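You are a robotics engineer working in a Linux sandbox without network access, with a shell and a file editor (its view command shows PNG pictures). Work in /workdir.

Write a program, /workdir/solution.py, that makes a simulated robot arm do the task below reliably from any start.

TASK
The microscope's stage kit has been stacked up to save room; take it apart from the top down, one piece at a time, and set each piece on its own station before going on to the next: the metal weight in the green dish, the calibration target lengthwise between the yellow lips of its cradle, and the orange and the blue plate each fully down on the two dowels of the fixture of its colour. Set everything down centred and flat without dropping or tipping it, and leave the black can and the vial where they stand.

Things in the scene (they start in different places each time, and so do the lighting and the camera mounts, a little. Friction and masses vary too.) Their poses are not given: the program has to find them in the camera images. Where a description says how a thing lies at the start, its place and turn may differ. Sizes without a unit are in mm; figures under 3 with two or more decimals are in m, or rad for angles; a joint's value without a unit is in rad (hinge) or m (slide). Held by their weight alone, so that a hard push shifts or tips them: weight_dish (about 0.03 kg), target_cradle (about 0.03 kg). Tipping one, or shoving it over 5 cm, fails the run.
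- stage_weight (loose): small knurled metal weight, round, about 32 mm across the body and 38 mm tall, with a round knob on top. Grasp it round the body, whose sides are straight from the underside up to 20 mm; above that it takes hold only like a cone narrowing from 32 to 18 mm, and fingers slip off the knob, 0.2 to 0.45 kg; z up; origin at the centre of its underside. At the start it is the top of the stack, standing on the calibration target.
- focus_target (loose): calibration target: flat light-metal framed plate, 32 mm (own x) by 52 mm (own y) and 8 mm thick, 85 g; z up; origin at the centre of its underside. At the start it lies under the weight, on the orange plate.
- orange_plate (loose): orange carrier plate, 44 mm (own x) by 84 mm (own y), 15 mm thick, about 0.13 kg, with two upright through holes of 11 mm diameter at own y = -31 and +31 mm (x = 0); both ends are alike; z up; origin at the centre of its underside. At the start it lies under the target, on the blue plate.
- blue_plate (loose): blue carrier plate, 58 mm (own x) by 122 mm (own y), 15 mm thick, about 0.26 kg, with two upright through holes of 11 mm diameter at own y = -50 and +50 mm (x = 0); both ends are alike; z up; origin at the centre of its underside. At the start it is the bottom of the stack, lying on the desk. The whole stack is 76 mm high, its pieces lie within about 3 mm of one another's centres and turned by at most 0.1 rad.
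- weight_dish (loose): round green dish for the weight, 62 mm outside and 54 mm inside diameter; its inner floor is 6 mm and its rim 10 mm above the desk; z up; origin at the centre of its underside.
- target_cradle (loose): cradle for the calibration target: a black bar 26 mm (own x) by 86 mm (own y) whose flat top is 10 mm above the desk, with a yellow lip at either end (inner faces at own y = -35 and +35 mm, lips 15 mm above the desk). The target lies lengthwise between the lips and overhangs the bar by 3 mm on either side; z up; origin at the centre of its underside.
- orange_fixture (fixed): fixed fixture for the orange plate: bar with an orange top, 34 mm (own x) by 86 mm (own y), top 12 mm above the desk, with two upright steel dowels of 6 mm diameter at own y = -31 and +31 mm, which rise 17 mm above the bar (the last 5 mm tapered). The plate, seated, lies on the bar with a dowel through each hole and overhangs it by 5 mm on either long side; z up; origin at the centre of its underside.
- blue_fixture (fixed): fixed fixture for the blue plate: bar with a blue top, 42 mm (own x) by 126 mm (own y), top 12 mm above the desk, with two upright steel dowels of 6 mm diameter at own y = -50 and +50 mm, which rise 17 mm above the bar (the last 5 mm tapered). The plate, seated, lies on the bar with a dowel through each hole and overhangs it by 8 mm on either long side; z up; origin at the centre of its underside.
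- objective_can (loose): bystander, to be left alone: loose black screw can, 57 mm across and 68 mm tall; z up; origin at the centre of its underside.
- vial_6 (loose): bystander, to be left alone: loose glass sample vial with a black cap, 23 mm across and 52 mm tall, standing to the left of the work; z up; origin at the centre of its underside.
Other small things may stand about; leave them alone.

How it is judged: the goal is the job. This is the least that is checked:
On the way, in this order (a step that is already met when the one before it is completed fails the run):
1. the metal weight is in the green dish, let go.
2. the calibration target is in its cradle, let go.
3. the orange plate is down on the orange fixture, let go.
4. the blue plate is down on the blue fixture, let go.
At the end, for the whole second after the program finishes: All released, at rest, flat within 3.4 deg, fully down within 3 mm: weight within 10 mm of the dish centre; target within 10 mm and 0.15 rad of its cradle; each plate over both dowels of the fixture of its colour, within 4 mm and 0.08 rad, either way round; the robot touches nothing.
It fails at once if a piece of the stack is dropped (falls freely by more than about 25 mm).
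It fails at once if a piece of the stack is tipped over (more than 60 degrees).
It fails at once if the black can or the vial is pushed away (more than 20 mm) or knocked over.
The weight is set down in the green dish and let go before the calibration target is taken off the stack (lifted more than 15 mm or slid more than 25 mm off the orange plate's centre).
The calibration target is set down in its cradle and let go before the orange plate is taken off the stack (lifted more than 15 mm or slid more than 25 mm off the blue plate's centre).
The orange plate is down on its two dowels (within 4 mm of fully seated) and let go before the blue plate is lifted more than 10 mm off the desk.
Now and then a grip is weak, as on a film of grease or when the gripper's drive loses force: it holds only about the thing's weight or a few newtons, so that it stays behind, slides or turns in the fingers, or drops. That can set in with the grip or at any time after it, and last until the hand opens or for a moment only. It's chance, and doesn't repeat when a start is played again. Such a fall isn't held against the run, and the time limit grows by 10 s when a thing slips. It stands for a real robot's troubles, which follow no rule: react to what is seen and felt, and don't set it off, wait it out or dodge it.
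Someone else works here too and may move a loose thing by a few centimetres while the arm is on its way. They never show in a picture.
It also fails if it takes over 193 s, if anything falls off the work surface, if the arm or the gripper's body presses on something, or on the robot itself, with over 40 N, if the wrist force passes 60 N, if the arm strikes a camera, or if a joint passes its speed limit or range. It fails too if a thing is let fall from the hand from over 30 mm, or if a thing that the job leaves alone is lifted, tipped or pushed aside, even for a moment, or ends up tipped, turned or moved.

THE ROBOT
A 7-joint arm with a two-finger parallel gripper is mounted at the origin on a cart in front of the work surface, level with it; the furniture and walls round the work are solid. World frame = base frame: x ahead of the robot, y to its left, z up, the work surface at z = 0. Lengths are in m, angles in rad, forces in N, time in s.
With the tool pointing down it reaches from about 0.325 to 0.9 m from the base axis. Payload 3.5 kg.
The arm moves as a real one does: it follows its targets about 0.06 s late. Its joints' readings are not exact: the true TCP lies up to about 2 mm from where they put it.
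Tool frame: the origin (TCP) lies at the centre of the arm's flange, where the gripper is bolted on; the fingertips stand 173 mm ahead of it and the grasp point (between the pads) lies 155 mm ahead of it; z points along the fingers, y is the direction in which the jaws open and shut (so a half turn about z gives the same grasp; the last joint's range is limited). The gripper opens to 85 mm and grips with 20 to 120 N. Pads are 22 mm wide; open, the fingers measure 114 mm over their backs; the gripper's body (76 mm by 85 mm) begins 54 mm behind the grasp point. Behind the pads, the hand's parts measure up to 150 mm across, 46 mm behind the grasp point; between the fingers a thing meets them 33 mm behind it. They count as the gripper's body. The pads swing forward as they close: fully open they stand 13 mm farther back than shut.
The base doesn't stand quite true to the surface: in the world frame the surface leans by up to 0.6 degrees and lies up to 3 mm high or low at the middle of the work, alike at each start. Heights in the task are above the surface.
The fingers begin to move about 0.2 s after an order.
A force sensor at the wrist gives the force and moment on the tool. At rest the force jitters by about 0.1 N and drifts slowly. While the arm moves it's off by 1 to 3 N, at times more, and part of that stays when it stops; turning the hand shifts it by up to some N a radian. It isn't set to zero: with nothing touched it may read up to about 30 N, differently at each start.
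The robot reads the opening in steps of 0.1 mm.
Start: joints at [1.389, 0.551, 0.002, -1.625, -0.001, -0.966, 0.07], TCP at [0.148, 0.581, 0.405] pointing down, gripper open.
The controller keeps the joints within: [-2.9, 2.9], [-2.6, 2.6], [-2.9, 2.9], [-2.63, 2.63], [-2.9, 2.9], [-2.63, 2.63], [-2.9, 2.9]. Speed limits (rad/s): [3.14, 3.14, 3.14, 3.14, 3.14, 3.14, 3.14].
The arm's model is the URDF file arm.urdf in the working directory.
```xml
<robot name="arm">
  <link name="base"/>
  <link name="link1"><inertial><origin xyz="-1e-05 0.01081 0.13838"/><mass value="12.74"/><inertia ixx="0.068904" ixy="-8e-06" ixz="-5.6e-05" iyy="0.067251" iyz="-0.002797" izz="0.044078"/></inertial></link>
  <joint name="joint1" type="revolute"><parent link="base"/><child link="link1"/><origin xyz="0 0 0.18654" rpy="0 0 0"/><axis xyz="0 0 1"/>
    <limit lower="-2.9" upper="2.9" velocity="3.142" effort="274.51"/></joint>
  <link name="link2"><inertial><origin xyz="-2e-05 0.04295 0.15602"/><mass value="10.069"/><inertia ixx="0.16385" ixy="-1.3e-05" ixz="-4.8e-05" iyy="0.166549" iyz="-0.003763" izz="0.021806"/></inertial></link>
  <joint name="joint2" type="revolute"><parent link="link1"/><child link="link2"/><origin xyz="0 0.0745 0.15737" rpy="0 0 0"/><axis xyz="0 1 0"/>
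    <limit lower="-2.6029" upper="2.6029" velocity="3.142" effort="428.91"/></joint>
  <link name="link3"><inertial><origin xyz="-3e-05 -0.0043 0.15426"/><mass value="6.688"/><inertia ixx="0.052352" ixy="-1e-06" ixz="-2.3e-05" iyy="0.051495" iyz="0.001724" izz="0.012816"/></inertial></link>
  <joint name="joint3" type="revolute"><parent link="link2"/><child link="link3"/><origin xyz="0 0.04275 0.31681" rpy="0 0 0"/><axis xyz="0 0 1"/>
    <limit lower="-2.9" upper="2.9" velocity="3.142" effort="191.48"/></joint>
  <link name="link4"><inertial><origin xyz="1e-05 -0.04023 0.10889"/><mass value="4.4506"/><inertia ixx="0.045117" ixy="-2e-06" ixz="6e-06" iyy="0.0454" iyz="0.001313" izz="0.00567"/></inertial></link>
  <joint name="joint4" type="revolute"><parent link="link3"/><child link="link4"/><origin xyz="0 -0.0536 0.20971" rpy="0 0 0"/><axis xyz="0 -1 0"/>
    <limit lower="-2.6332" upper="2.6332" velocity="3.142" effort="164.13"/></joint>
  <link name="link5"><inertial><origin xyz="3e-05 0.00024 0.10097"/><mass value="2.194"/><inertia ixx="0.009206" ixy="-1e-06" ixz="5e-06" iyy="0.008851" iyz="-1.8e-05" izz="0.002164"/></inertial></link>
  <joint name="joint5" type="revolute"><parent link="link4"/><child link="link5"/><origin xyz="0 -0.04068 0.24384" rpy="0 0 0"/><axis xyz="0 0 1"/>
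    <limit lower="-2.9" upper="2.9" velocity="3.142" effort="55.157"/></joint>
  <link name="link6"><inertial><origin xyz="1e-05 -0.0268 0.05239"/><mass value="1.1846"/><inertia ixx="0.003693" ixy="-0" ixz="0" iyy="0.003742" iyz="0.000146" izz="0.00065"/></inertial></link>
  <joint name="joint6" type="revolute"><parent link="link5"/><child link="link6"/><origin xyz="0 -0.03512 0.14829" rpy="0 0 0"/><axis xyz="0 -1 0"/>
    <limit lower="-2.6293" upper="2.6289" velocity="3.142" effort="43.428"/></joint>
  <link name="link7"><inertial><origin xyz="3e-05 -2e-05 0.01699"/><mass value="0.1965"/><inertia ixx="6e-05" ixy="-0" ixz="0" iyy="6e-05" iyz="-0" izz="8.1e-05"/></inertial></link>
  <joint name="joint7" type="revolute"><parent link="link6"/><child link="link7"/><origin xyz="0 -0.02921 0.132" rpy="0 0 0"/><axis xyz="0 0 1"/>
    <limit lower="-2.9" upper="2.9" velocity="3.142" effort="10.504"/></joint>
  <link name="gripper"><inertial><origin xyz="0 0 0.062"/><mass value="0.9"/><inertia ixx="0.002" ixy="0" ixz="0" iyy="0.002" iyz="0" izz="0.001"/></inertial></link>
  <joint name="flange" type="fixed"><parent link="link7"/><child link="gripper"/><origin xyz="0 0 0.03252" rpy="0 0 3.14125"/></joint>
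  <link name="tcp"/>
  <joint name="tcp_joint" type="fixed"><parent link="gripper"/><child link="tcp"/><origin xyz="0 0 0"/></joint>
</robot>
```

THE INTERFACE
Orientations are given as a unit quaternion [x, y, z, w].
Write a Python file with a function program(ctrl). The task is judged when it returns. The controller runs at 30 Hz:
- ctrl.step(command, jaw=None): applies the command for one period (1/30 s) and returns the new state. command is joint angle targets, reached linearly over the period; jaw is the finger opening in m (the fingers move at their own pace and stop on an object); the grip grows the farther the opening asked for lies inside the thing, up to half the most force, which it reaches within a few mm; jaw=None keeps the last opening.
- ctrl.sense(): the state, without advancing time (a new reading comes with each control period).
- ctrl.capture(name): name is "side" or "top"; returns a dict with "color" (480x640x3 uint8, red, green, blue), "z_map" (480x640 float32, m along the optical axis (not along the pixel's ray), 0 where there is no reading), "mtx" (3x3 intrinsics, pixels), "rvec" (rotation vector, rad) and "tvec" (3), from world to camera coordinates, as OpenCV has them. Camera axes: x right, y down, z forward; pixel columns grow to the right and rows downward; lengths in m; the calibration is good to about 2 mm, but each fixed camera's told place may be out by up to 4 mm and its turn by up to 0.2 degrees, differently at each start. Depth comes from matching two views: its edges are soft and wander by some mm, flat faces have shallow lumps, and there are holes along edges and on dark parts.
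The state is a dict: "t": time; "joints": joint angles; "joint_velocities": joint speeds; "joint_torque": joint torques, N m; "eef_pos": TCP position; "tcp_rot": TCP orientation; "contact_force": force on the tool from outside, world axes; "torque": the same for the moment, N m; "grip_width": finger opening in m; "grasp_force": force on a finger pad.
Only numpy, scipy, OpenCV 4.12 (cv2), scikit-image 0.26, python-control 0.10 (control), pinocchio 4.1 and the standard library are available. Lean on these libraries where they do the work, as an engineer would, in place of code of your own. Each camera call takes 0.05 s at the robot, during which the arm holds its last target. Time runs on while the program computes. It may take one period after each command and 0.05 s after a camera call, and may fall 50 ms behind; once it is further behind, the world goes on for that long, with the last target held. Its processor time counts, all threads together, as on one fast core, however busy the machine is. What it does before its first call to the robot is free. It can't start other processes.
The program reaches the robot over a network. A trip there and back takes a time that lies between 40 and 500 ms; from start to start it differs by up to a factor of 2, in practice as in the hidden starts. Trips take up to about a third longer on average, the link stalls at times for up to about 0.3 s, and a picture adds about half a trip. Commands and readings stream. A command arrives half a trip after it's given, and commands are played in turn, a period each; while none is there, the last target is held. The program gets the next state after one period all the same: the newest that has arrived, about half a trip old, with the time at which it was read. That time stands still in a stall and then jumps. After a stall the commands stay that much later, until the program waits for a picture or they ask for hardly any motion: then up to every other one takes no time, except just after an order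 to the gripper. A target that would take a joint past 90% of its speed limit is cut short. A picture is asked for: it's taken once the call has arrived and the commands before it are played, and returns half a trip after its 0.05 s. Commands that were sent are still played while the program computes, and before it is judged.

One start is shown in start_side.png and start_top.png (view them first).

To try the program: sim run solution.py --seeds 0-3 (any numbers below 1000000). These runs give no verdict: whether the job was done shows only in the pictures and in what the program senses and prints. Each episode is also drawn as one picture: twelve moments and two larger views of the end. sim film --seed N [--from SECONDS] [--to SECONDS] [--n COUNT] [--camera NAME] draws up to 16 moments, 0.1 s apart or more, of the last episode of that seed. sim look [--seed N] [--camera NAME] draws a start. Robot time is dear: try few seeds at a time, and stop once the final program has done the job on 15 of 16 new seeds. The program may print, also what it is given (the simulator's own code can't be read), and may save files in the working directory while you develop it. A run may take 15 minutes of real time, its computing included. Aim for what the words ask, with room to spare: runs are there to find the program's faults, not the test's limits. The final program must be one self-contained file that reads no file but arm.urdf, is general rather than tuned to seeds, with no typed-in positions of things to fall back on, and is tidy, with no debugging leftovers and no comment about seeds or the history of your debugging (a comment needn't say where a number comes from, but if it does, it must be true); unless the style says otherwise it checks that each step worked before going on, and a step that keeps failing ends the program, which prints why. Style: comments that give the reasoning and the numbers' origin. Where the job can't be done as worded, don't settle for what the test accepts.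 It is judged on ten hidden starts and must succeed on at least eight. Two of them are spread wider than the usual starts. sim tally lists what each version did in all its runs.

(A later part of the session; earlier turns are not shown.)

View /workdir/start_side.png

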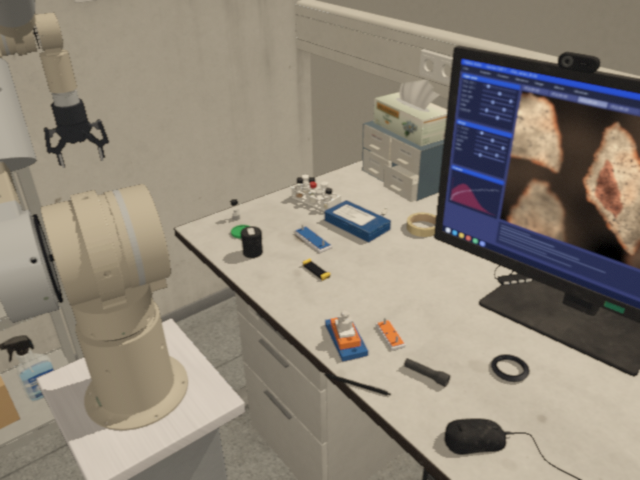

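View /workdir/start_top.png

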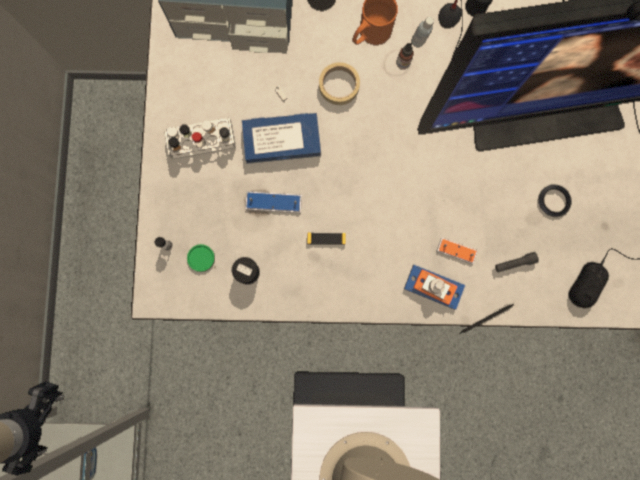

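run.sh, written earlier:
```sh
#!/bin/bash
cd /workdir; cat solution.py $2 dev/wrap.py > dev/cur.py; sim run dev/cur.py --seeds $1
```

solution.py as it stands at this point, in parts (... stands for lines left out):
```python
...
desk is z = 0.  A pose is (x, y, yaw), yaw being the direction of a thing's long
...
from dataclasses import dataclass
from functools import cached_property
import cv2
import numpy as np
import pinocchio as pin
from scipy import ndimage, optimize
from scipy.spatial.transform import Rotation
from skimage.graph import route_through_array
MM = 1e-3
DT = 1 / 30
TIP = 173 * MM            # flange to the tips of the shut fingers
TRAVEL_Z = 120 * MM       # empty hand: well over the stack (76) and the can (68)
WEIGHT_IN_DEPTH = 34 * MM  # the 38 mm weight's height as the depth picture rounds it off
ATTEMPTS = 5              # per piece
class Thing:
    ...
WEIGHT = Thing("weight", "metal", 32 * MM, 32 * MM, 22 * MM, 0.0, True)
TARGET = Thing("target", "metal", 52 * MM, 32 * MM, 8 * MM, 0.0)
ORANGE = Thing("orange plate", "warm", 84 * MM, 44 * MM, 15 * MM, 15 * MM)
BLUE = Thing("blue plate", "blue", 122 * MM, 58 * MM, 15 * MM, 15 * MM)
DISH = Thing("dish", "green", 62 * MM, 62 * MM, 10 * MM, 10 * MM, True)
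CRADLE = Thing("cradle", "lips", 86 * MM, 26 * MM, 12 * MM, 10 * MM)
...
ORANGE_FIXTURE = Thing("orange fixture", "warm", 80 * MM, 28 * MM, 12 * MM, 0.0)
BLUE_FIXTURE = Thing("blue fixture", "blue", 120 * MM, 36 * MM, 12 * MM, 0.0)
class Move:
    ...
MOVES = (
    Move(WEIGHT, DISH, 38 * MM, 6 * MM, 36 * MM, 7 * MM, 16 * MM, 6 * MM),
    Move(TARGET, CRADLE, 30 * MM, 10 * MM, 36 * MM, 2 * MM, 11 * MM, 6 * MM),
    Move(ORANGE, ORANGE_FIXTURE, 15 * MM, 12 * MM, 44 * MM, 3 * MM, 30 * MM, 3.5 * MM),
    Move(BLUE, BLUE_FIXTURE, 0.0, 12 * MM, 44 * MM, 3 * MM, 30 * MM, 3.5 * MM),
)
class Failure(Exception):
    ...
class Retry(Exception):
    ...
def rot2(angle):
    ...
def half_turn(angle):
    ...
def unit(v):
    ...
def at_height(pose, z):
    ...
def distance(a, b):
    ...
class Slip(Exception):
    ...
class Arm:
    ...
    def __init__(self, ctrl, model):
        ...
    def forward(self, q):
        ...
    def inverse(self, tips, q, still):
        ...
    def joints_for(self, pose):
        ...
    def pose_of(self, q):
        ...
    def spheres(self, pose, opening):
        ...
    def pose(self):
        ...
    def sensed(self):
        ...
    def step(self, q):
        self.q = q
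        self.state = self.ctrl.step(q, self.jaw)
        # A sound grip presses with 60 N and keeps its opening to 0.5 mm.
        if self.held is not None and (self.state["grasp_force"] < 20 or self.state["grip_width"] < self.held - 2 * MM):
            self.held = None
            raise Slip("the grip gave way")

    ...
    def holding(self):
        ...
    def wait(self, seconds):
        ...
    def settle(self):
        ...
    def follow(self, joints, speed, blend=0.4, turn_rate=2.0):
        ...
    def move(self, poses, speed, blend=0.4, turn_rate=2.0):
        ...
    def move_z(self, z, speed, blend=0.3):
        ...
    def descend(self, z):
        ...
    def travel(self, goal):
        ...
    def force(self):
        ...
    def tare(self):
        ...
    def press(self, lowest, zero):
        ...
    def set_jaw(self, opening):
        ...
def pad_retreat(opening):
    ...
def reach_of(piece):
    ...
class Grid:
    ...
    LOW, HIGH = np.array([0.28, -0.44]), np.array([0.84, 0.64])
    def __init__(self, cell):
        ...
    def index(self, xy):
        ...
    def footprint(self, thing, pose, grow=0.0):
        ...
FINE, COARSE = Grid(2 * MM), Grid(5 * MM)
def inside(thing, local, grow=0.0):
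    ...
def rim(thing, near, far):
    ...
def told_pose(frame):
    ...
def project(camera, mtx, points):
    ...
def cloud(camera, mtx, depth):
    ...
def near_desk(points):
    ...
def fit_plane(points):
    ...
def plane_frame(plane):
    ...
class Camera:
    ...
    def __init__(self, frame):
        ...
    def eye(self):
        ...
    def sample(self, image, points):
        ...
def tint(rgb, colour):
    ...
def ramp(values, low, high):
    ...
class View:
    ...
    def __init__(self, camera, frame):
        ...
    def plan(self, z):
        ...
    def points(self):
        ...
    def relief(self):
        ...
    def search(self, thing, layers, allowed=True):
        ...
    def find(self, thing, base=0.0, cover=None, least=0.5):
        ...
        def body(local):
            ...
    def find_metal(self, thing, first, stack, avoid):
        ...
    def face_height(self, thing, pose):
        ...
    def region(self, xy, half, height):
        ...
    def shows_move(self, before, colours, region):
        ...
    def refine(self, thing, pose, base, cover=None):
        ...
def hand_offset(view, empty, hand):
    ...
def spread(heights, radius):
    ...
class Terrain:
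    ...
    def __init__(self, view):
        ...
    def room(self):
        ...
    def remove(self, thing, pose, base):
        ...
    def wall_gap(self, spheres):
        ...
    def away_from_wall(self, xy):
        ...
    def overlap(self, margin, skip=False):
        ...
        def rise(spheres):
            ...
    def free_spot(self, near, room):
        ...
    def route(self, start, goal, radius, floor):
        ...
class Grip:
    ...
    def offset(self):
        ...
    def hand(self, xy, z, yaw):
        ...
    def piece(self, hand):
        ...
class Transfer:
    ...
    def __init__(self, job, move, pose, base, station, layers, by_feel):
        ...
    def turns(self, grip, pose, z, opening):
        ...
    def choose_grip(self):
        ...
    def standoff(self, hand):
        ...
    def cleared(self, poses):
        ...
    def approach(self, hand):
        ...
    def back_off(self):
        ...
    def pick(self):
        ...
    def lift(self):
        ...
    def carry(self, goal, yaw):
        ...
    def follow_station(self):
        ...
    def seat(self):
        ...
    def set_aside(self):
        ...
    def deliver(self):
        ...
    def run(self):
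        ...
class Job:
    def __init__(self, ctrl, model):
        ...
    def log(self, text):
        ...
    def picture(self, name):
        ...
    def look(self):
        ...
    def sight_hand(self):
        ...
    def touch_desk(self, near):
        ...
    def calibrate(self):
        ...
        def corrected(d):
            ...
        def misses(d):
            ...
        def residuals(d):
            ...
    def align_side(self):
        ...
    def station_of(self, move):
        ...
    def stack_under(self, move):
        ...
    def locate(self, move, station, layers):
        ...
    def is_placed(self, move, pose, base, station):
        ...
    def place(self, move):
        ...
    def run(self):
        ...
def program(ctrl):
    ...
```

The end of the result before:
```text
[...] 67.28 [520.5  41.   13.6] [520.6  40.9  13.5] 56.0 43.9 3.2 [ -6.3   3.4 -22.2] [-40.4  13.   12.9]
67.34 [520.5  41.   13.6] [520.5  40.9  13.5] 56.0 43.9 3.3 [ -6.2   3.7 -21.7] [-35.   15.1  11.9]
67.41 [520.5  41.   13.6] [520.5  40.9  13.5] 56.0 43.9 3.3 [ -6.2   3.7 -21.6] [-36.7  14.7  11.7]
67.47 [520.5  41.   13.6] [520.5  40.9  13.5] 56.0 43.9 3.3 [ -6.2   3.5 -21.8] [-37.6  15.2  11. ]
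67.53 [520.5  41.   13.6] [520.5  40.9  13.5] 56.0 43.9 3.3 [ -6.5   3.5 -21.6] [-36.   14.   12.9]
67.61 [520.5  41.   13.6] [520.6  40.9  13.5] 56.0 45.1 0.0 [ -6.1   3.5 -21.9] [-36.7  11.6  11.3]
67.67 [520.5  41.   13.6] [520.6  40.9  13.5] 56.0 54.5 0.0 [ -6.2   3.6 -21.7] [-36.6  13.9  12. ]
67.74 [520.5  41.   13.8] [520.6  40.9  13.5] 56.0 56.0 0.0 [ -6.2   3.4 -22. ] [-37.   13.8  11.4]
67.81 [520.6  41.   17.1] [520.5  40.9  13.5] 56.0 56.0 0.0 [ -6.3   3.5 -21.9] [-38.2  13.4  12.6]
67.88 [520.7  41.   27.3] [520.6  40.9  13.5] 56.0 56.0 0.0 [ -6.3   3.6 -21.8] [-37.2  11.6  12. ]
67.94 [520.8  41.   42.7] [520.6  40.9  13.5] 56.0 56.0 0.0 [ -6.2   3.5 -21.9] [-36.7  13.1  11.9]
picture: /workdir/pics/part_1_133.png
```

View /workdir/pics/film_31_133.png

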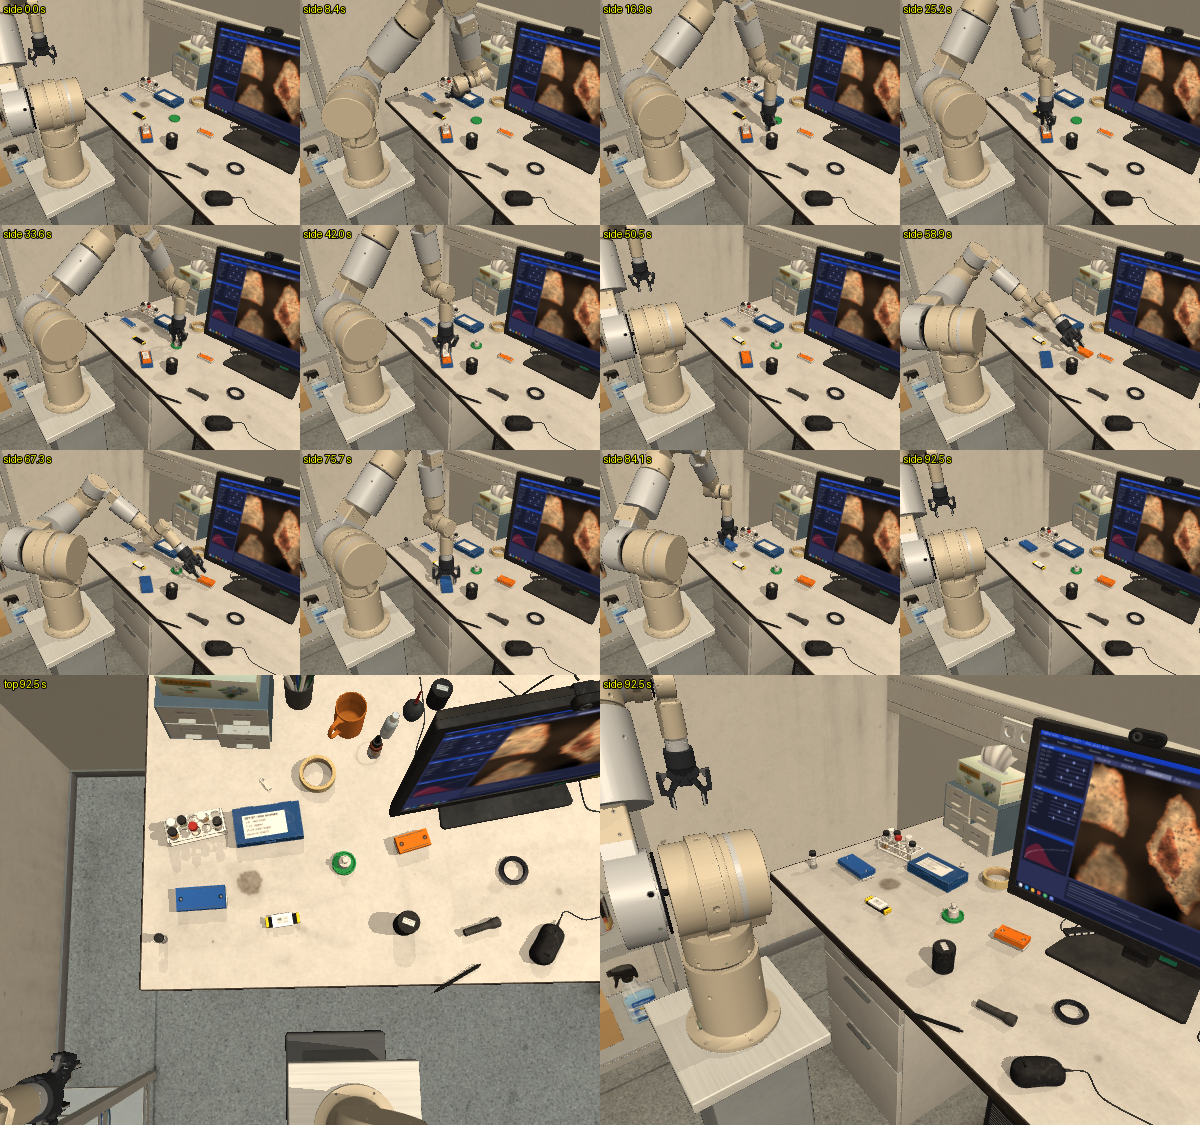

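```bash
cd /workdir; python - <<'E'
import pickle,glob,numpy as np
for fn in ('r3890','r5481','r2209','r1876','r7858'):
    r=pickle.load(open(f'data/{fn}.pkl','rb'));runs=[];cur=[]
    for q,j,s in r['steps']:
        if j and s['grasp_force']>1 and s['grip_width']>j+.002: cur.append((s['grasp_force'],s['grip_width']))
        elif cur: runs.append(np.array(cur[3:]));cur=[]
    print(fn,[(round(x[:,0].min()),round(x[:,0].max()),round(np.ptp(x[:,1])*1e3,1)) for x in runs if len(x)>20])
E
sed -i 's/self.state\["grasp_force"\] < 20/self.state["grasp_force"] < 40/' solution.py
cat > dev/inject.py <<'E'

# ---- fault injection (development only): lose each piece once, part-way through its carry
_carry=Transfer.carry;_step=Arm.step;_inj={'n':None,'seen':set(),'open':0}
def _c(self,goal,yaw):
    if self.piece not in _inj['seen']:
        _inj['seen'].add(self.piece);_inj['goal']=(self,goal,np.random.default_rng().uniform(.0,.9)*distance(self.pose,goal)+.003)
    return _carry(self,goal,yaw)
def _s(self,q):
    g=_inj.get('goal')
    if g and distance(g[0].grip.piece(self.pose),g[1])<g[2]:
        _inj['goal']=None;_inj['open']=8;print('   INJECT',g[0].piece.name,self.pose.round(3))
    if _inj['open']>0:
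        _inj['open']-=1;j=self.jaw;self.q=q;self.state=self.ctrl.step(q,j+.009);return
    _step(self,q)
Transfer.carry=_c;Arm.step=_s
E
time dev/run.sh 6-8 dev/inject.py | grep -v "gain 0"
```

```text
r3890 [(59, 61, np.float64(0.0)), (30, 60, np.float64(1.2)), (62, 65, np.float64(0.0)), (68, 70, np.float64(0.0))]
r5481 [(59, 60, np.float64(0.0)), (59, 61, np.float64(0.0)), (63, 65, np.float64(0.0)), (67, 69, np.float64(0.0))]
r2209 [(59, 61, np.float64(0.0)), (59, 60, np.float64(0.0)), (63, 64, np.float64(0.0)), (67, 68, np.float64(0.0))]
r1876 [(59, 61, np.float64(0.0)), (59, 60, np.float64(0.3)), (61, 62, np.float64(0.0)), (65, 66, np.float64(0.0))]
r7858 [(59, 61, np.float64(0.0)), (59, 61, np.float64(0.1)), (61, 62, np.float64(0.0)), (66, 68, np.float64(0.0))]
seed 6: stopped at 120.58 s: the program stopped with an error, or used up its computing time (120.58 s, 10.1 s of it while the program computed)
  peaks (forces smoothed over 0.04 s; joint_speed as a share of its limit): {'wrist_N': 19.06, 'joint_speed': 0.64}
  printed:
    Traceback (most recent call last):
      File "/workdir/dev/cur.py", line 1228, in program
        k=int(rec['pics'][0][1]['tvec'][0]*1e9)%9000+1000;pickle.dump(rec,open(f'data/r{k}.pkl','wb'));print('record',k)
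                                                          ~~~~~~~~~~~^^^^^^^^^^^^^^^^^^^^^^^^^^^^^^^^^
    OSError: [Errno 27] File too large
      19.4 s  camera fitted to the hand within 0.2 mm
       seen 36.1 base 38 score 1.13
       [0.5485 0.1794 0.    ] [0.4656 0.0169 0.    ]
       grip 0.1 (0.0, np.float64(0.0)) [0.316 0.036 0.23 ]
       INJECT weight [0.543 0.131 0.058 0.218 0.   ]
      27.2 s  weight: the grip gave way
       seen -5.6 base 0 score 0.80
       [0.518 0.094 0.   ] [0.4657 0.0169 0.    ]
       grip 0.1 (0.0, np.float64(0.0)) [0.18  0.036 0.22 ]
       contact [-0.30581141  1.15167733  6.17419959] 0.4
       seen 6.4 base 6 score 0.92
       [0.4703 0.0173 0.    ] [0.4657 0.0169 0.    ]
      48.4 s  the weight is in place, 4.6 mm off centre
       seen 33.2 base 30 score 0.71
       [0.547  0.1785 2.9371] [ 0.5617 -0.0774  1.8181]
       grip 0.5 (np.float64(0.0), np.float64(0.0)) [-0.205 -1.323  0.099]
       INJECT target [ 0.564  0.054  0.037 -0.853  0.   ]
      55.8 s  target: the grip gave way
       seen 0.1 base 0 score 0.72
       [0.5823 0.0105 2.1293] [ 0.5618 -0.0774  1.8186]
       grip 0.3 (np.float64(0.0), np.float64(0.0)) [-1.012 -1.323  0.099]
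       contact [-0.77659062  0.98277578  7.58980971] 0.3
       seen 9.9 base 10 score 0.78
       [ 0.5627 -0.0772  1.8215] [ 0.5617 -0.0774  1.8175]
      75.5 s  the target is in place, 1.0 mm off centre
       seen 15.5 base 15 score 0.96
       [0.5474 0.1801 2.8661] [0.6564 0.0102 1.4543]
       grip 0.7 (np.float64(0.0), np.float64(0.0)) [-0.276 -1.687  0.074]
       INJECT orange plate [ 0.591  0.042  0.044 -1.414 -0.   ]
      83.4 s  orange plate: the grip gave way
       seen 0.2 base 0 score 0.91
       [0.6142 0.021  1.3866] [0.6564 0.0102 1.4543]
       grip 0.3 (np.float64(0.0), np.float64(0.0)) [1.387 1.454 0.075]
      92.8 s  orange plate: the fingers met something on the way down
       seen -0.9 base 0 score 0.91
       [0.6142 0.021  1.3858] [0.6564 0.0102 1.4543]
       grip 0.3 (np.float64(0.0), np.float64(0.0)) [1.386 1.454 0.075]
     101.5 s  orange plate: the fingers met something on the way down
       seen -0.3 base 0 score 0.90
       [0.6142 0.0211 1.3861] [0.6564 0.0102 1.4543]
       grip 0.3 (np.float64(0.0), np.float64(0.0)) [1.386 1.454 0.073]
     109.7 s  orange plate: the fingers met something on the way down
       seen -1.2 base 0 score 0.91
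       [0.6142 0.0211 1.3863] [0.6564 0.0102 1.4543]
       grip 0.3 (np.float64(0.0), np.float64(0.0)) [1.386 1.454 0.078]
     117.8 s  orange plate: the fingers met something on the way down
       seen -0.5 base 0 score 0.90
       [0.6142 0.021  1.3862] [0.6564 0.0102 1.4543]
    stopped: the orange plate is not in place after 5 attempts
seed 7: stopped at 193.01 s: out of time (193.01 s, 10.51 s of it while the program computed)
  peaks (forces smoothed over 0.04 s; joint_speed as a share of its limit): {'wrist_N': 20.75, 'joint_speed': 0.64}
  printed:
    Traceback (most recent call last):
      File "/workdir/dev/cur.py", line 1225, in program
        try: _program(C())
             ~~~~~~~~^^^^^
      File "/workdir/dev/cur.py", line 1191, in program
        Job(ctrl, model).run()
        ~~~~~~~~~~~~~~~~~~~~^^
      File "/workdir/dev/cur.py", line 1183, in run
        self.place(move)
        ~~~~~~~~~~^^^^^^
      File "/workdir/dev/cur.py", line 1175, in place
        Transfer(self, move, pose, base, station, layers, by_feel=not as_stacked).run()
        ~~~~~~~~~~~~~~~~~~~~~~~~~~~~~~~~~~~~~~~~~~~~~~~~~~~~~~~~~~~~~~~~~~~~~~~~~~~~~^^
      File "/workdir/dev/cur.py", line 975, in run
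        arm.set_jaw(max(arm.jaw, self.piece.width + 12 * MM))
        ~~~~~~~~~~~^^^^^^^^^^^^^^^^^^^^^^^^^^^^^^^^^^^^^^^^^^
      File "/workdir/dev/cur.py", line 310, in set_jaw
        self.step(self.q)
        ~~~~~~~~~^^^^^^^^
      File "/workdir/dev/cur.py", line 1207, in _s
        _step(self,q)
        ~~~~~^^^^^^^^
      File "/workdir/dev/cur.py", line 192, in step
        self.state = self.ctrl.step(q, self.jaw)
                     ~~~~~~~~~~~~~~^^^^^^^^^^^^^
      File "/workdir/dev/cur.py", line 1217, in step
        st=ctrl.step(q,jaw);rec['steps'].append((np.array(q),jaw,st));return st
    Over: ended
    
    During handling of the above exception, another exception occurred:
    
    Traceback (most recent call last):
      File "/workdir/dev/cur.py", line 1228, in program
        k=int(rec['pics'][0][1]['tvec'][0]*1e9)%9000+1000;pickle.dump(rec,open(f'data/r{k}.pkl','wb'));print('record',k)
                                                          ~~~~~~~~~~~^^^^^^^^^^^^^^^^^^^^^^^^^^^^^^^^^
    OSError: [Errno 27] File too large
      21.5 s  camera fitted to the hand within 0.2 mm
       seen 34.7 base 38 score 1.19
       [0.6247 0.029  0.    ] [0.3956 0.1948 0.    ]
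       grip 0.1 (0.0, np.float64(0.0)) [0.57  0.458 0.089]
       INJECT weight [0.406 0.092 0.042 0.496 0.   ]
      30.6 s  weight: the grip gave way
       seen -1.2 base 0 score 0.87
       [0.356 0.166 0.   ] [0.3981 0.2006 0.    ]
       grip 0.0 (0.0, np.float64(0.0)) [0.436 0.467 0.372]
       gain 15
      46.7 s  the dish has been moved by 7 mm
       contact [-1.53598568 -0.23903857  5.68533666] 10.2
       seen 1.3 base 6 score 0.88
       [0.4133 0.2105 0.    ] [0.403  0.2046 0.    ]
       grip 0.0 (0.0, np.float64(0.0)) [0.471 0.47  0.367]
       gain 50
      66.5 s  the dish has been moved by 2 mm
       contact [-0.96834714  1.1535879   5.8564068 ] 0.5
       seen 0.1 base 6 score 0.78
       [0.4103 0.2091 0.    ] [0.4029 0.2046 0.    ]
       grip 0.0 (0.0, np.float64(0.0)) [0.471 0.47  0.372]
       gain 66
      88.8 s  the dish has been moved by 1 mm
       contact [-0.61352043  0.28804978  5.65767596] 0.5
       seen 2.2 base 6 score 0.80
       [0.4032 0.2059 0.    ] [0.4028 0.2046 0.    ]
      98.6 s  the weight is in place, 1.4 mm off centre
       seen 29.4 base 30 score 0.80
       [0.6252 0.0282 0.9588] [0.5122 0.1359 1.4182]
       grip 0.3 (np.float64(0.0), np.float64(0.0)) [0.959 1.418 0.086]
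       INJECT target [0.592 0.069 0.044 1.1   0.   ]
     105.9 s  target: the grip gave way
       seen 0.7 base 0 score 0.85
       [0.5598 0.1042 1.2117] [0.5122 0.1359 1.4164]
       grip 0.3 (np.float64(0.0), np.float64(0.0)) [1.212 1.416 0.196]
       contact [-0.45093372  0.27916714  5.38816867] 0.5
       seen 8.6 base 10 score 0.79
       [0.5131 0.1358 1.4155] [0.5122 0.1359 1.4179]
     126.9 s  the target is in place, 0.9 mm off centre
       seen 14.5 base 15 score 0.93
       [0.6275 0.0281 1.0027] [ 0.4584 -0.0683  1.7972]
       grip 0.5 (np.float64(0.0), np.float64(0.0)) [1.003 1.797 0.088]
       INJECT orange plate [ 0.591  0.027  0.044  1.175 -0.   ]
     134.6 s  orange plate: the grip gave way
       seen 0.6 base 0 score 0.96
       [0.5354 0.0131 1.321 ] [ 0.4584 -0.0683  1.7972]
       grip 5.4 (np.float64(0.0), np.float64(0.0)) [1.321 1.797 0.148]
       contact [-1.15281252  2.25187392 20.11170354] 0.7
       seen 11.6 base 12 score 0.95
       [ 0.4597 -0.0685  1.7991] [ 0.4584 -0.0683  1.7972]
     160.8 s  the orange plate is in place, 1.3 mm off centre
       seen -0.9 base 0 score 0.97
       [0.6275 0.028  1.0365] [0.5508 0.4199 1.381 ]
       grip 0.3 (np.float64(0.0), np.float64(0.0)) [1.037 1.381 0.085]
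       INJECT blue plate [0.582 0.38  0.043 1.34  0.   ]
     169.6 s  blue plate: the grip gave way
       seen -1.0 base 0 score 0.90
       [0.6303 0.3797 1.105 ] [0.5508 0.4199 1.381 ]
       grip 0.2 (np.float64(0.0), np.float64(0.0)) [1.105 1.381 0.43 ]
       contact [-0.76116404  0.05631524  8.27312881] 0.6
seed 8: stopped at 196.59 s: the program stopped with an error, or used up its computing time (196.59 s, 13.09 s of it while the program computed)
  peaks (forces smoothed over 0.04 s; joint_speed as a share of its limit): {'wrist_N': 27.64, 'joint_speed': 0.65}; upsets: ['weight_dish was moved 16 mm at 5.2 s']
  printed:
    Traceback (most recent call last):
      File "/workdir/dev/cur.py", line 1228, in program
        k=int(rec['pics'][0][1]['tvec'][0]*1e9)%9000+1000;pickle.dump(rec,open(f'data/r{k}.pkl','wb'));print('record',k)
                                                          ~~~~~~~~~~~^^^^^^^^^^^^^^^^^^^^^^^^^^^^^^^^^
    OSError: [Errno 27] File too large
      23.2 s  camera fitted to the hand within 0.3 mm
       seen 38.1 base 38 score 1.19
       [0.4028 0.2809 0.    ] [ 0.5046 -0.155   0.    ]
       grip 0.1 (0.0, np.float64(0.0)) [0.085 0.226 0.147]
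       INJECT weight [ 0.515 -0.056  0.042  0.199  0.   ]
      34.2 s  weight: the grip gave way
       seen 3.7 base 0 score 1.00
       [ 0.51  -0.096  0.   ] [ 0.5048 -0.1562  0.    ]
       grip 0.0 (0.0, np.float64(0.0)) [-0.186 -0.3    0.151]
       contact [-1.96033293  2.79227075 18.63310697] -0.2
       seen 5.0 base 6 score 0.90
       [ 0.5027 -0.1548  0.    ] [ 0.5085 -0.1552  0.    ]
      59.5 s  the weight is in place, 5.7 mm off centre
       seen 31.6 base 30 score 0.79
       [0.4034 0.2797 2.0614] [0.6291 0.0631 1.4025]
       grip 0.5 (np.float64(0.0), np.float64(0.0)) [2.061 1.403 0.132]
      65.0 s  target: the grip gave way
       seen 32.1 base 30 score 0.80
       [0.4036 0.2802 2.0625] [0.6292 0.0631 1.4025]
       grip 0.5 (np.float64(0.0), np.float64(0.0)) [2.062 1.402 0.131]
       INJECT target [ 0.527  0.268  0.037  1.758 -0.   ]
      79.6 s  target: the grip gave way
       seen -0.2 base 0 score 0.83
       [0.5371 0.2217 1.6737] [0.6291 0.0631 1.402 ]
       grip 0.3 (np.float64(0.0), np.float64(0.0)) [1.674 1.402 0.131]
      91.2 s  target: the grip gave way
       seen -1.6 base 0 score 0.76
       [0.5372 0.2218 1.6689] [0.6291 0.0631 1.4026]
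       grip 0.3 (np.float64(0.0), np.float64(0.0)) [1.669 1.403 0.132]
     104.2 s  target: the grip gave way
       seen 0.1 base 0 score 0.84
       [0.5372 0.222  1.6654] [0.6292 0.0632 1.4026]
       grip 0.3 (np.float64(0.0), np.float64(0.0)) [1.665 1.403 0.129]
       contact [-0.0214946   0.37000834  2.46247568] 0.2
       seen 10.3 base 10 score 0.68
       [0.629  0.0633 1.4062] [0.6291 0.0632 1.4039]
     127.3 s  the target is in place, 0.2 mm off centre
       seen 16.2 base 15 score 0.94
       [0.4039 0.2815 2.118 ] [0.4774 0.0834 1.4836]
       grip 0.5 (np.float64(0.0), np.float64(0.0)) [2.118 1.484 0.241]
       INJECT orange plate [ 0.377  0.194  0.045  1.869 -0.   ]
     135.2 s  orange plate: the grip gave way
       seen -0.6 base 0 score 0.92
       [0.3834 0.1445 1.7645] [0.4774 0.0834 1.4836]
       grip 0.3 (np.float64(0.0), np.float64(0.0)) [1.764 1.484 0.237]
       contact [-0.72703258  1.46937448 11.27527467] 0.3
       seen 11.9 base 12 score 0.96
       [0.4778 0.0834 1.4822] [0.4774 0.0834 1.4836]
     161.4 s  the orange plate is in place, 0.4 mm off centre
       seen 1.8 base 0 score 0.96
       [0.4045 0.2815 2.1023] [ 0.3926 -0.1772  1.7777]
       grip 0.4 (np.float64(0.0), np.float64(0.0)) [-1.039 -1.364  0.253]
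       INJECT blue plate [ 0.411  0.106  0.042 -1.179  0.   ]
     169.4 s  blue plate: the grip gave way
       seen 0.8 base 0 score 0.91
       [0.4017 0.0517 1.9044] [ 0.3926 -0.1772  1.7777]
       grip 3.3 (np.float64(-0.03), np.float64(0.0)) [-1.237 -1.364  0.26 ]
       contact [ 0.0241361   0.84487243 13.02498554] 0.1
       seen 10.9 base 12 score 0.92
       [ 0.393  -0.1774  1.7772] [ 0.3926 -0.1772  1.7777]
     196.5 s  the blue plate is in place, 0.5 mm off centre
       seen 4.7 base 6 score 0.91
       [ 0.5027 -0.1548  0.    ] [ 0.5085 -0.1552  0.    ]
     196.5 s  the weight is in place, 5.8 mm off centre
       seen 8.5 base 10 score 0.83
       [0.629  0.0633 1.4067] [0.6291 0.0632 1.4036]
     196.5 s  the target is in place, 0.1 mm off centre
       seen 11.8 base 12 score 0.96
       [0.4778 0.0833 1.4826] [0.4774 0.0834 1.4836]
     196.5 s  the orange plate is in place, 0.4 mm off centre
     196.5 s  done
seed 6 drawn, picture: /workdir/pics/film_34_6.png
seed 7 drawn, picture: /workdir/pics/film_34_7.png
seed 8 drawn, picture: /workdir/pics/film_34_8.png
3 run

real	5m5.519s
user	0m0.032s
sys	0m0.012s
```

```bash
cd /workdir; ls -la data | tail -12; sim film --seed 7 --from 30 --to 99 --n 16 --camera top; sim film --seed 8 --from 80 --to 106 --n 12
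```

View /workdir/pics/film_34_6.png

```text
-rw-r--r-- 1 agent agent 48895853 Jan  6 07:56 r2209.pkl
-rw-r--r-- 1 agent agent 19728254 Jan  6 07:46 r3.pkl
-rw-r--r-- 1 agent agent 67108864 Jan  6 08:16 r3219.pkl
-rw-r--r-- 1 agent agent 53136666 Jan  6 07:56 r3890.pkl
-rw-r--r-- 1 agent agent 19749674 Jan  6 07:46 r4.pkl
-rw-r--r-- 1 agent agent 32981227 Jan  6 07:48 r5.pkl
-rw-r--r-- 1 agent agent 67108864 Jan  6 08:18 r5219.pkl
-rw-r--r-- 1 agent agent 59835615 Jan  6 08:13 r5415.pkl
-rw-r--r-- 1 agent agent 53059797 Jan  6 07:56 r5481.pkl
-rw-r--r-- 1 agent agent 52977258 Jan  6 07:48 r6.pkl
-rw-r--r-- 1 agent agent 59882874 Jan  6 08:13 r6437.pkl
-rw-r--r-- 1 agent agent 53067987 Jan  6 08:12 r7858.pkl
picture: /workdir/pics/part_2_7.png
picture: /workdir/pics/part_3_8.png
```

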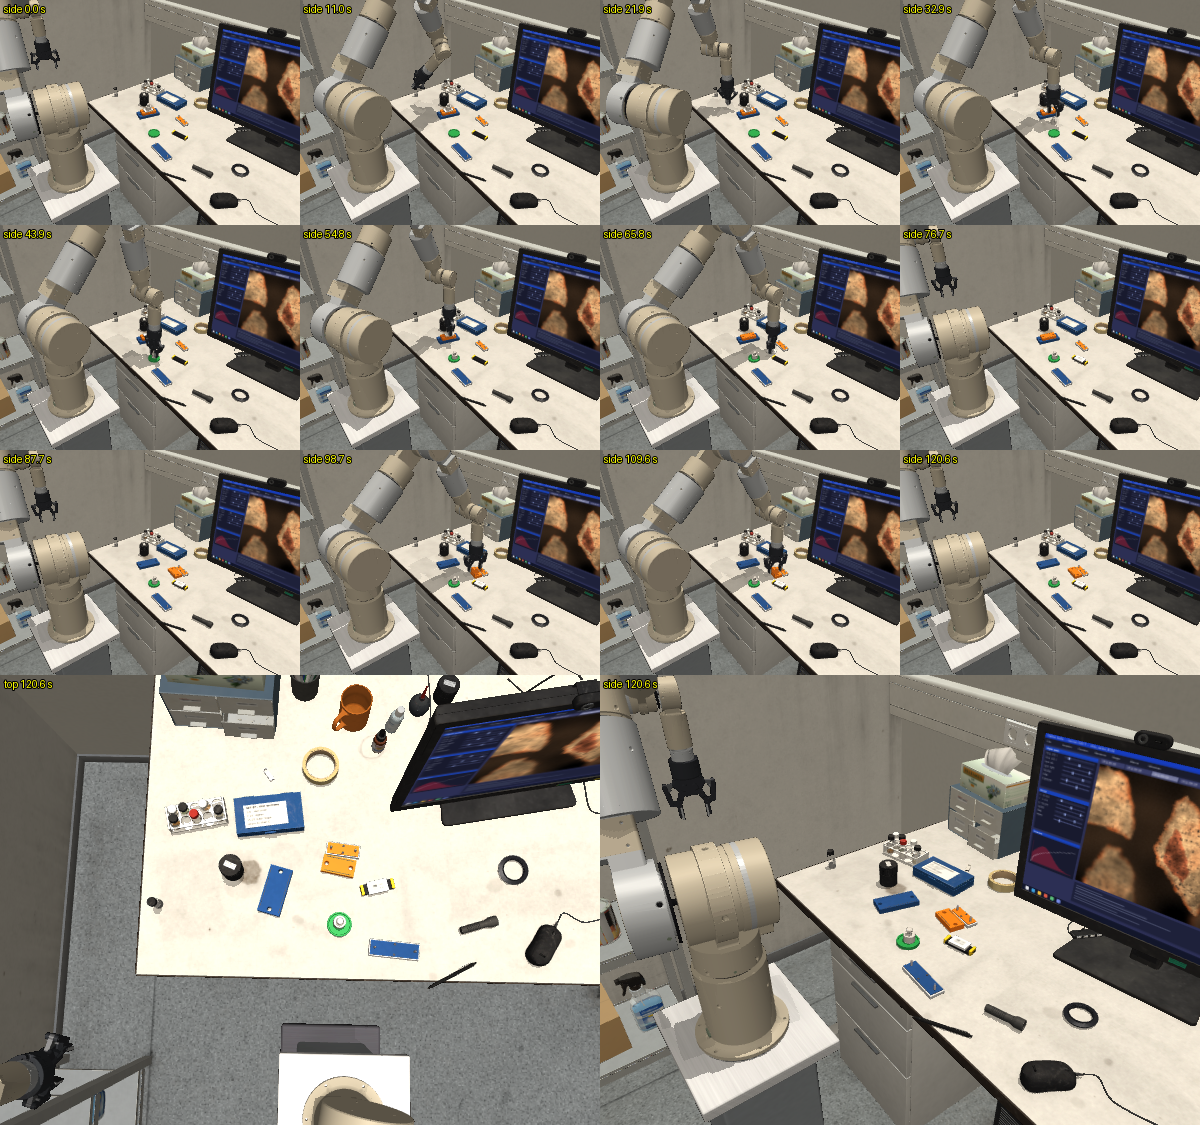

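```bash
cd /workdir; cat > dev/salv.py <<'E'
import pickle,glob,os
for fn in glob.glob('data/r*.pkl'):
    if os.path.getsize(fn)==67108864:
        u=pickle._Unpickler(open(fn,'rb'))
        try: u.load()
        except Exception as e: pass
        L=[v for v in u.memo.values()]
        pics=[v for v in L if isinstance(v,tuple) and len(v)==3 and isinstance(v[0],str) and v[0] in('top','side')]
        steps=[v for v in L if isinstance(v,tuple) and len(v)==3 and isinstance(v[2],dict) and not isinstance(v[0],str)]
        print(fn,len(steps),[(p[0][0],round(p[2]['t'])) for p in pics])
        pickle.dump({'pics':pics,'steps':steps},open(fn.replace('/r','/s'),'wb'))
E
python dev/salv.py
```

View /workdir/pics/part_3_8.png

```text
data/r5219.pkl 4870 [('t', 0), ('s', 1), ('t', 3), ('t', 4), ('t', 6), ('t', 8), ('t', 10), ('t', 11), ('t', 14), ('s', 14), ('s', 25), ('t', 34), ('s', 34), ('s', 37), ('s', 45), ('s', 47), ('s', 48), ('t', 54), ('s', 54), ('s', 56), ('s', 65), ('s', 67), ('s', 68), ('t', 76), ('s', 76), ('s', 79), ('s', 88), ('s', 89), ('s', 90)]
data/r1646.pkl 4915 [('t', 0), ('s', 1), ('t', 3), ('t', 4), ('t', 6), ('t', 9), ('t', 10), ('t', 11), ('t', 14), ('s', 14), ('s', 28), ('t', 38), ('s', 38), ('s', 41), ('s', 50), ('t', 59), ('s', 60), ('s', 63), ('t', 69), ('s', 70), ('s', 73), ('t', 83), ('s', 83), ('s', 86), ('t', 96), ('s', 97), ('s', 100), ('t', 109), ('s', 109)]
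data/r3219.pkl 2954 [('t', 0), ('s', 0), ('t', 3), ('t', 4), ('t', 5), ('t', 8), ('t', 9), ('t', 10), ('t', 13), ('s', 13), ('s', 23), ('t', 30), ('s', 31), ('s', 33), ('s', 41), ('t', 48), ('s', 48), ('s', 52), ('t', 59), ('s', 60), ('s', 62), ('s', 69), ('t', 75), ('s', 75), ('s', 78), ('t', 87), ('s', 87), ('s', 90), ('t', 95), ('s', 96)]
```

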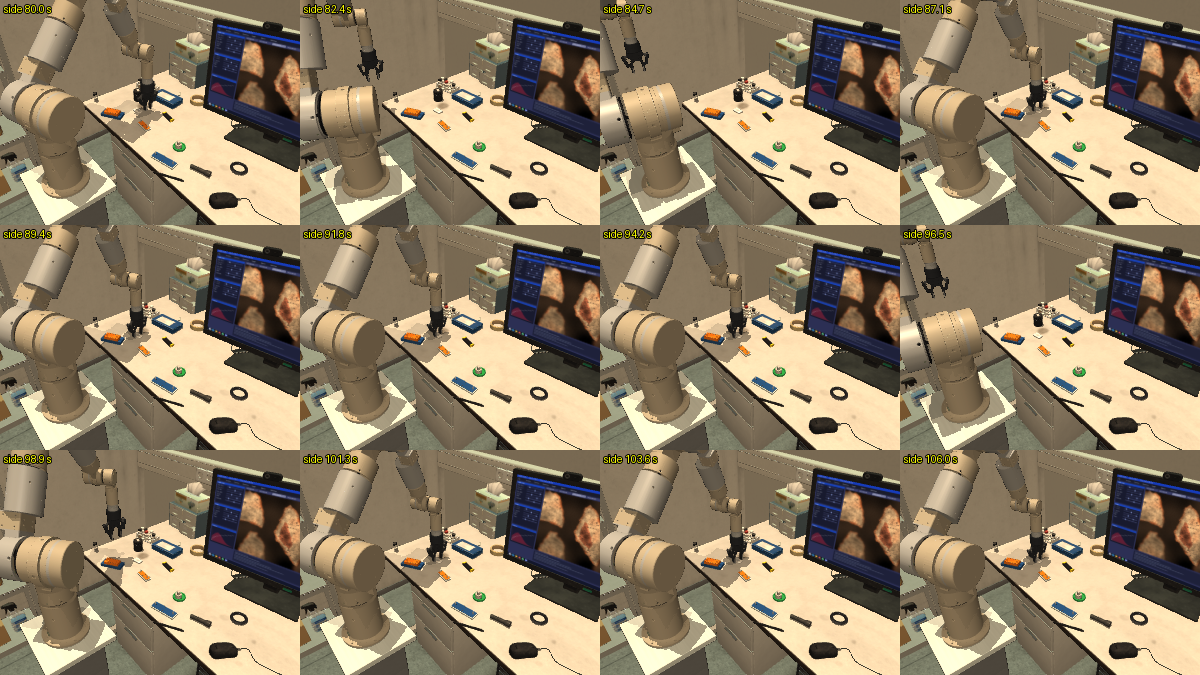

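```bash
cd /workdir; python - <<'E'
import pickle,sys;sys.path.insert(0,'.')
from solution import *
r=pickle.load(open('data/s1646.pkl','rb'));np.set_printoptions(precision=1,suppress=True)
for q,j,s in r['steps'][::2]:
    if 64.2<s['t']<66 or 90.4<s['t']<92.2 or 103.4<s['t']<105: print(round(s['t'],2),j,round(s['grip_width']*1e3,1),round(s['grasp_force'],1),s['contact_force'])
T=[]
for k,L in ((3219,[(30,.518,.094),(48,.466,.017),(59,.582,.01),(87,.63,.015)]),(5219,[(34,.37,.17),(54,.403,.205),(76,.403,.205)]),(1646,[(38,.51,-.11),(59,.505,-.155),(83,.537,.222)])):
    r=pickle.load(open(f'data/s{k}.pkl','rb'));P={round(s['t']):f for n,f,s in r['pics'] if n=='top'};c=Camera(P[0])
    for t,x,y in L:
        u,v=project(c.pose,c.mtx,np.array([x,y,.02])).astype(int)
        T.append(cv2.resize(P[t]['color'][v-33:v+33,u-33:u+33,::-1],None,fx=6,fy=6,interpolation=cv2.INTER_CUBIC))
cv2.imwrite('pics/m.png',np.vstack([np.hstack(T[i:i+5]) for i in (0,5)]))
E
```

View /workdir/pics/m.png

```text
64.22 0.025 52.0 0.0 [ 1.1  0.6 12.8]
64.28 0.025 52.0 0.0 [ 1.1  0.6 12.7]
64.33 0.025 52.0 0.0 [ 1.2  0.4 12.7]
64.42 0.025 46.1 0.0 [ 1.2  0.7 12.6]
64.47 0.025 38.8 0.0 [ 1.2  0.5 12.5]
64.55 0.025 29.8 59.2 [ 4.3  2.5 12.4]
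64.61 0.025 29.8 60.3 [-0.2  0.1 21.4]
64.68 0.025 29.8 60.5 [ 0.2  0.8 22.8]
64.75 0.025 29.8 60.4 [ 0.2  1.  21.9]
64.81 0.025 29.8 60.5 [ 1.6  1.4 18.8]
64.88 0.025 31.3 19.8 [ 1.   0.3 12. ]
64.93 0.025 31.7 7.8 [ 0.8  0.8 12.2]
65.01 0.025 31.7 6.7 [ 1.3  0.4 13.5]
65.08 0.025 31.7 6.4 [ 1.3  0.7 12.8]
65.14 0.025 31.7 6.3 [ 1.2  0.6 12. ]
65.21 0.025 31.7 5.5 [ 0.1 -0.  11.7]
65.28 0.025 28.8 59.5 [ 1.9  0.7 11.8]
65.34 0.025 28.7 59.2 [ 0.9  0.3 11.4]
65.42 0.025 28.7 59.2 [ 1.6  0.8 11.6]
65.48 0.025 28.7 59.2 [ 1.3  0.9 11.4]
65.55 0.025 28.7 59.2 [ 1.5  0.6 11.8]
65.61 0.025 28.7 59.2 [ 1.4  0.7 11.4]
65.68 0.025 28.7 59.2 [ 1.5  0.8 11.7]
65.74 0.025 28.7 59.2 [ 1.3  0.6 11.5]
65.81 0.025 28.7 59.2 [ 1.5  0.8 11.9]
65.88 0.025 28.7 59.2 [ 0.8  0.9 11.8]
65.95 0.025 28.7 59.2 [ 1.4  0.3 11.8]
90.41 0.025 46.0 0.0 [ 0.6  0.4 12.7]
90.48 0.025 46.0 0.0 [ 0.5  0.7 12.7]
90.54 0.025 46.0 0.0 [ 0.2  0.3 12.9]
90.62 0.025 46.0 0.0 [ 0.7  0.5 12.7]
90.68 0.025 42.5 0.0 [ 0.5  0.4 12.5]
90.75 0.025 32.7 0.2 [ 0.3  0.5 12.7]
90.81 0.025 29.8 59.3 [-0.   0.5 13.2]
90.88 0.025 29.8 59.9 [ 0.4  1.8 17. ]
90.94 0.025 29.8 59.9 [-0.1  0.9 18.1]
91.01 0.025 29.8 60.0 [ 0.1  0.7 16.8]
91.08 0.025 30.8 34.9 [ 0.7  0.8 13.9]
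91.14 0.025 30.9 30.4 [ 0.5  0.6 11.8]
91.21 0.025 30.9 29.9 [ 0.6  0.6 12.1]
91.28 0.025 30.9 29.9 [ 0.8  0.5 11.7]
91.34 0.025 30.9 29.9 [ 0.5  0.6 12.1]
91.41 0.025 30.9 29.9 [ 0.5  0.7 11.5]
91.47 0.025 30.9 29.9 [ 0.1  0.5 10.9]
91.54 0.025 30.9 29.9 [ 0.7  0.6 12.3]
91.61 0.025 30.9 29.9 [ 0.7  0.8 12.3]
91.68 0.025 30.9 29.9 [ 0.4  0.4 11.6]
91.74 0.025 30.9 29.9 [ 0.3  0.5 11.7]
91.81 0.025 30.9 29.9 [ 0.7  0.5 11.8]
91.88 0.025 30.9 29.9 [ 0.6  0.6 11.6]
91.94 0.025 30.9 29.9 [ 0.5  0.5 11.9]
92.02 0.025 30.9 29.9 [ 0.5  0.4 11.7]
92.08 0.025 30.9 29.9 [ 0.6  0.2 12. ]
92.14 0.025 30.9 29.9 [ 0.2  0.5 12. ]
103.42 0.025 46.0 0.0 [ 0.2  0.5 12.5]
103.48 0.025 46.0 0.0 [ 0.3  0.3 12.6]
103.55 0.025 46.0 0.0 [ 0.1  0.1 12.8]
103.62 0.025 46.0 0.0 [ 0.1  0.4 12.5]
103.69 0.025 46.0 0.0 [ 0.1  0.3 13. ]
103.76 0.025 41.3 0.0 [-0.1  0.5 12.6]
103.81 0.025 33.9 0.0 [ 0.2  0.6 12.5]
103.89 0.025 29.8 59.3 [ 1.   1.1 12.2]
103.96 0.025 29.8 59.5 [ 0.8  1.2 14.3]
104.01 0.025 29.8 59.6 [ 0.4  0.6 14.1]
104.09 0.025 31.2 21.5 [ 0.5  0.6 12.5]
104.16 0.025 31.5 14.1 [ 0.1  0.7 11.8]
104.22 0.025 31.6 12.9 [ 0.2  0.6 12.2]
104.29 0.025 31.6 12.9 [ 0.3  0.7 11.8]
104.35 0.025 31.6 12.8 [ 0.5  0.8 11.9]
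104.42 0.025 31.6 12.8 [ 0.5  0.7 11.9]
104.48 0.025 31.6 12.8 [-0.2  0.5 11.7]
104.55 0.025 31.6 12.8 [-0.1  0.6 11.9]
104.62 0.025 31.6 12.8 [ 0.6  0.5 11.8]
104.68 0.025 31.6 12.8 [ 0.3  0.8 11.6]
104.75 0.025 31.6 12.8 [ 0.4  0.8 11.6]
104.83 0.025 31.6 12.8 [ 0.3  1.  11.6]
104.88 0.025 31.6 12.8 [ 0.6  1.  11.9]
104.96 0.025 31.6 12.8 [ 0.5  0.8 11.9]
```

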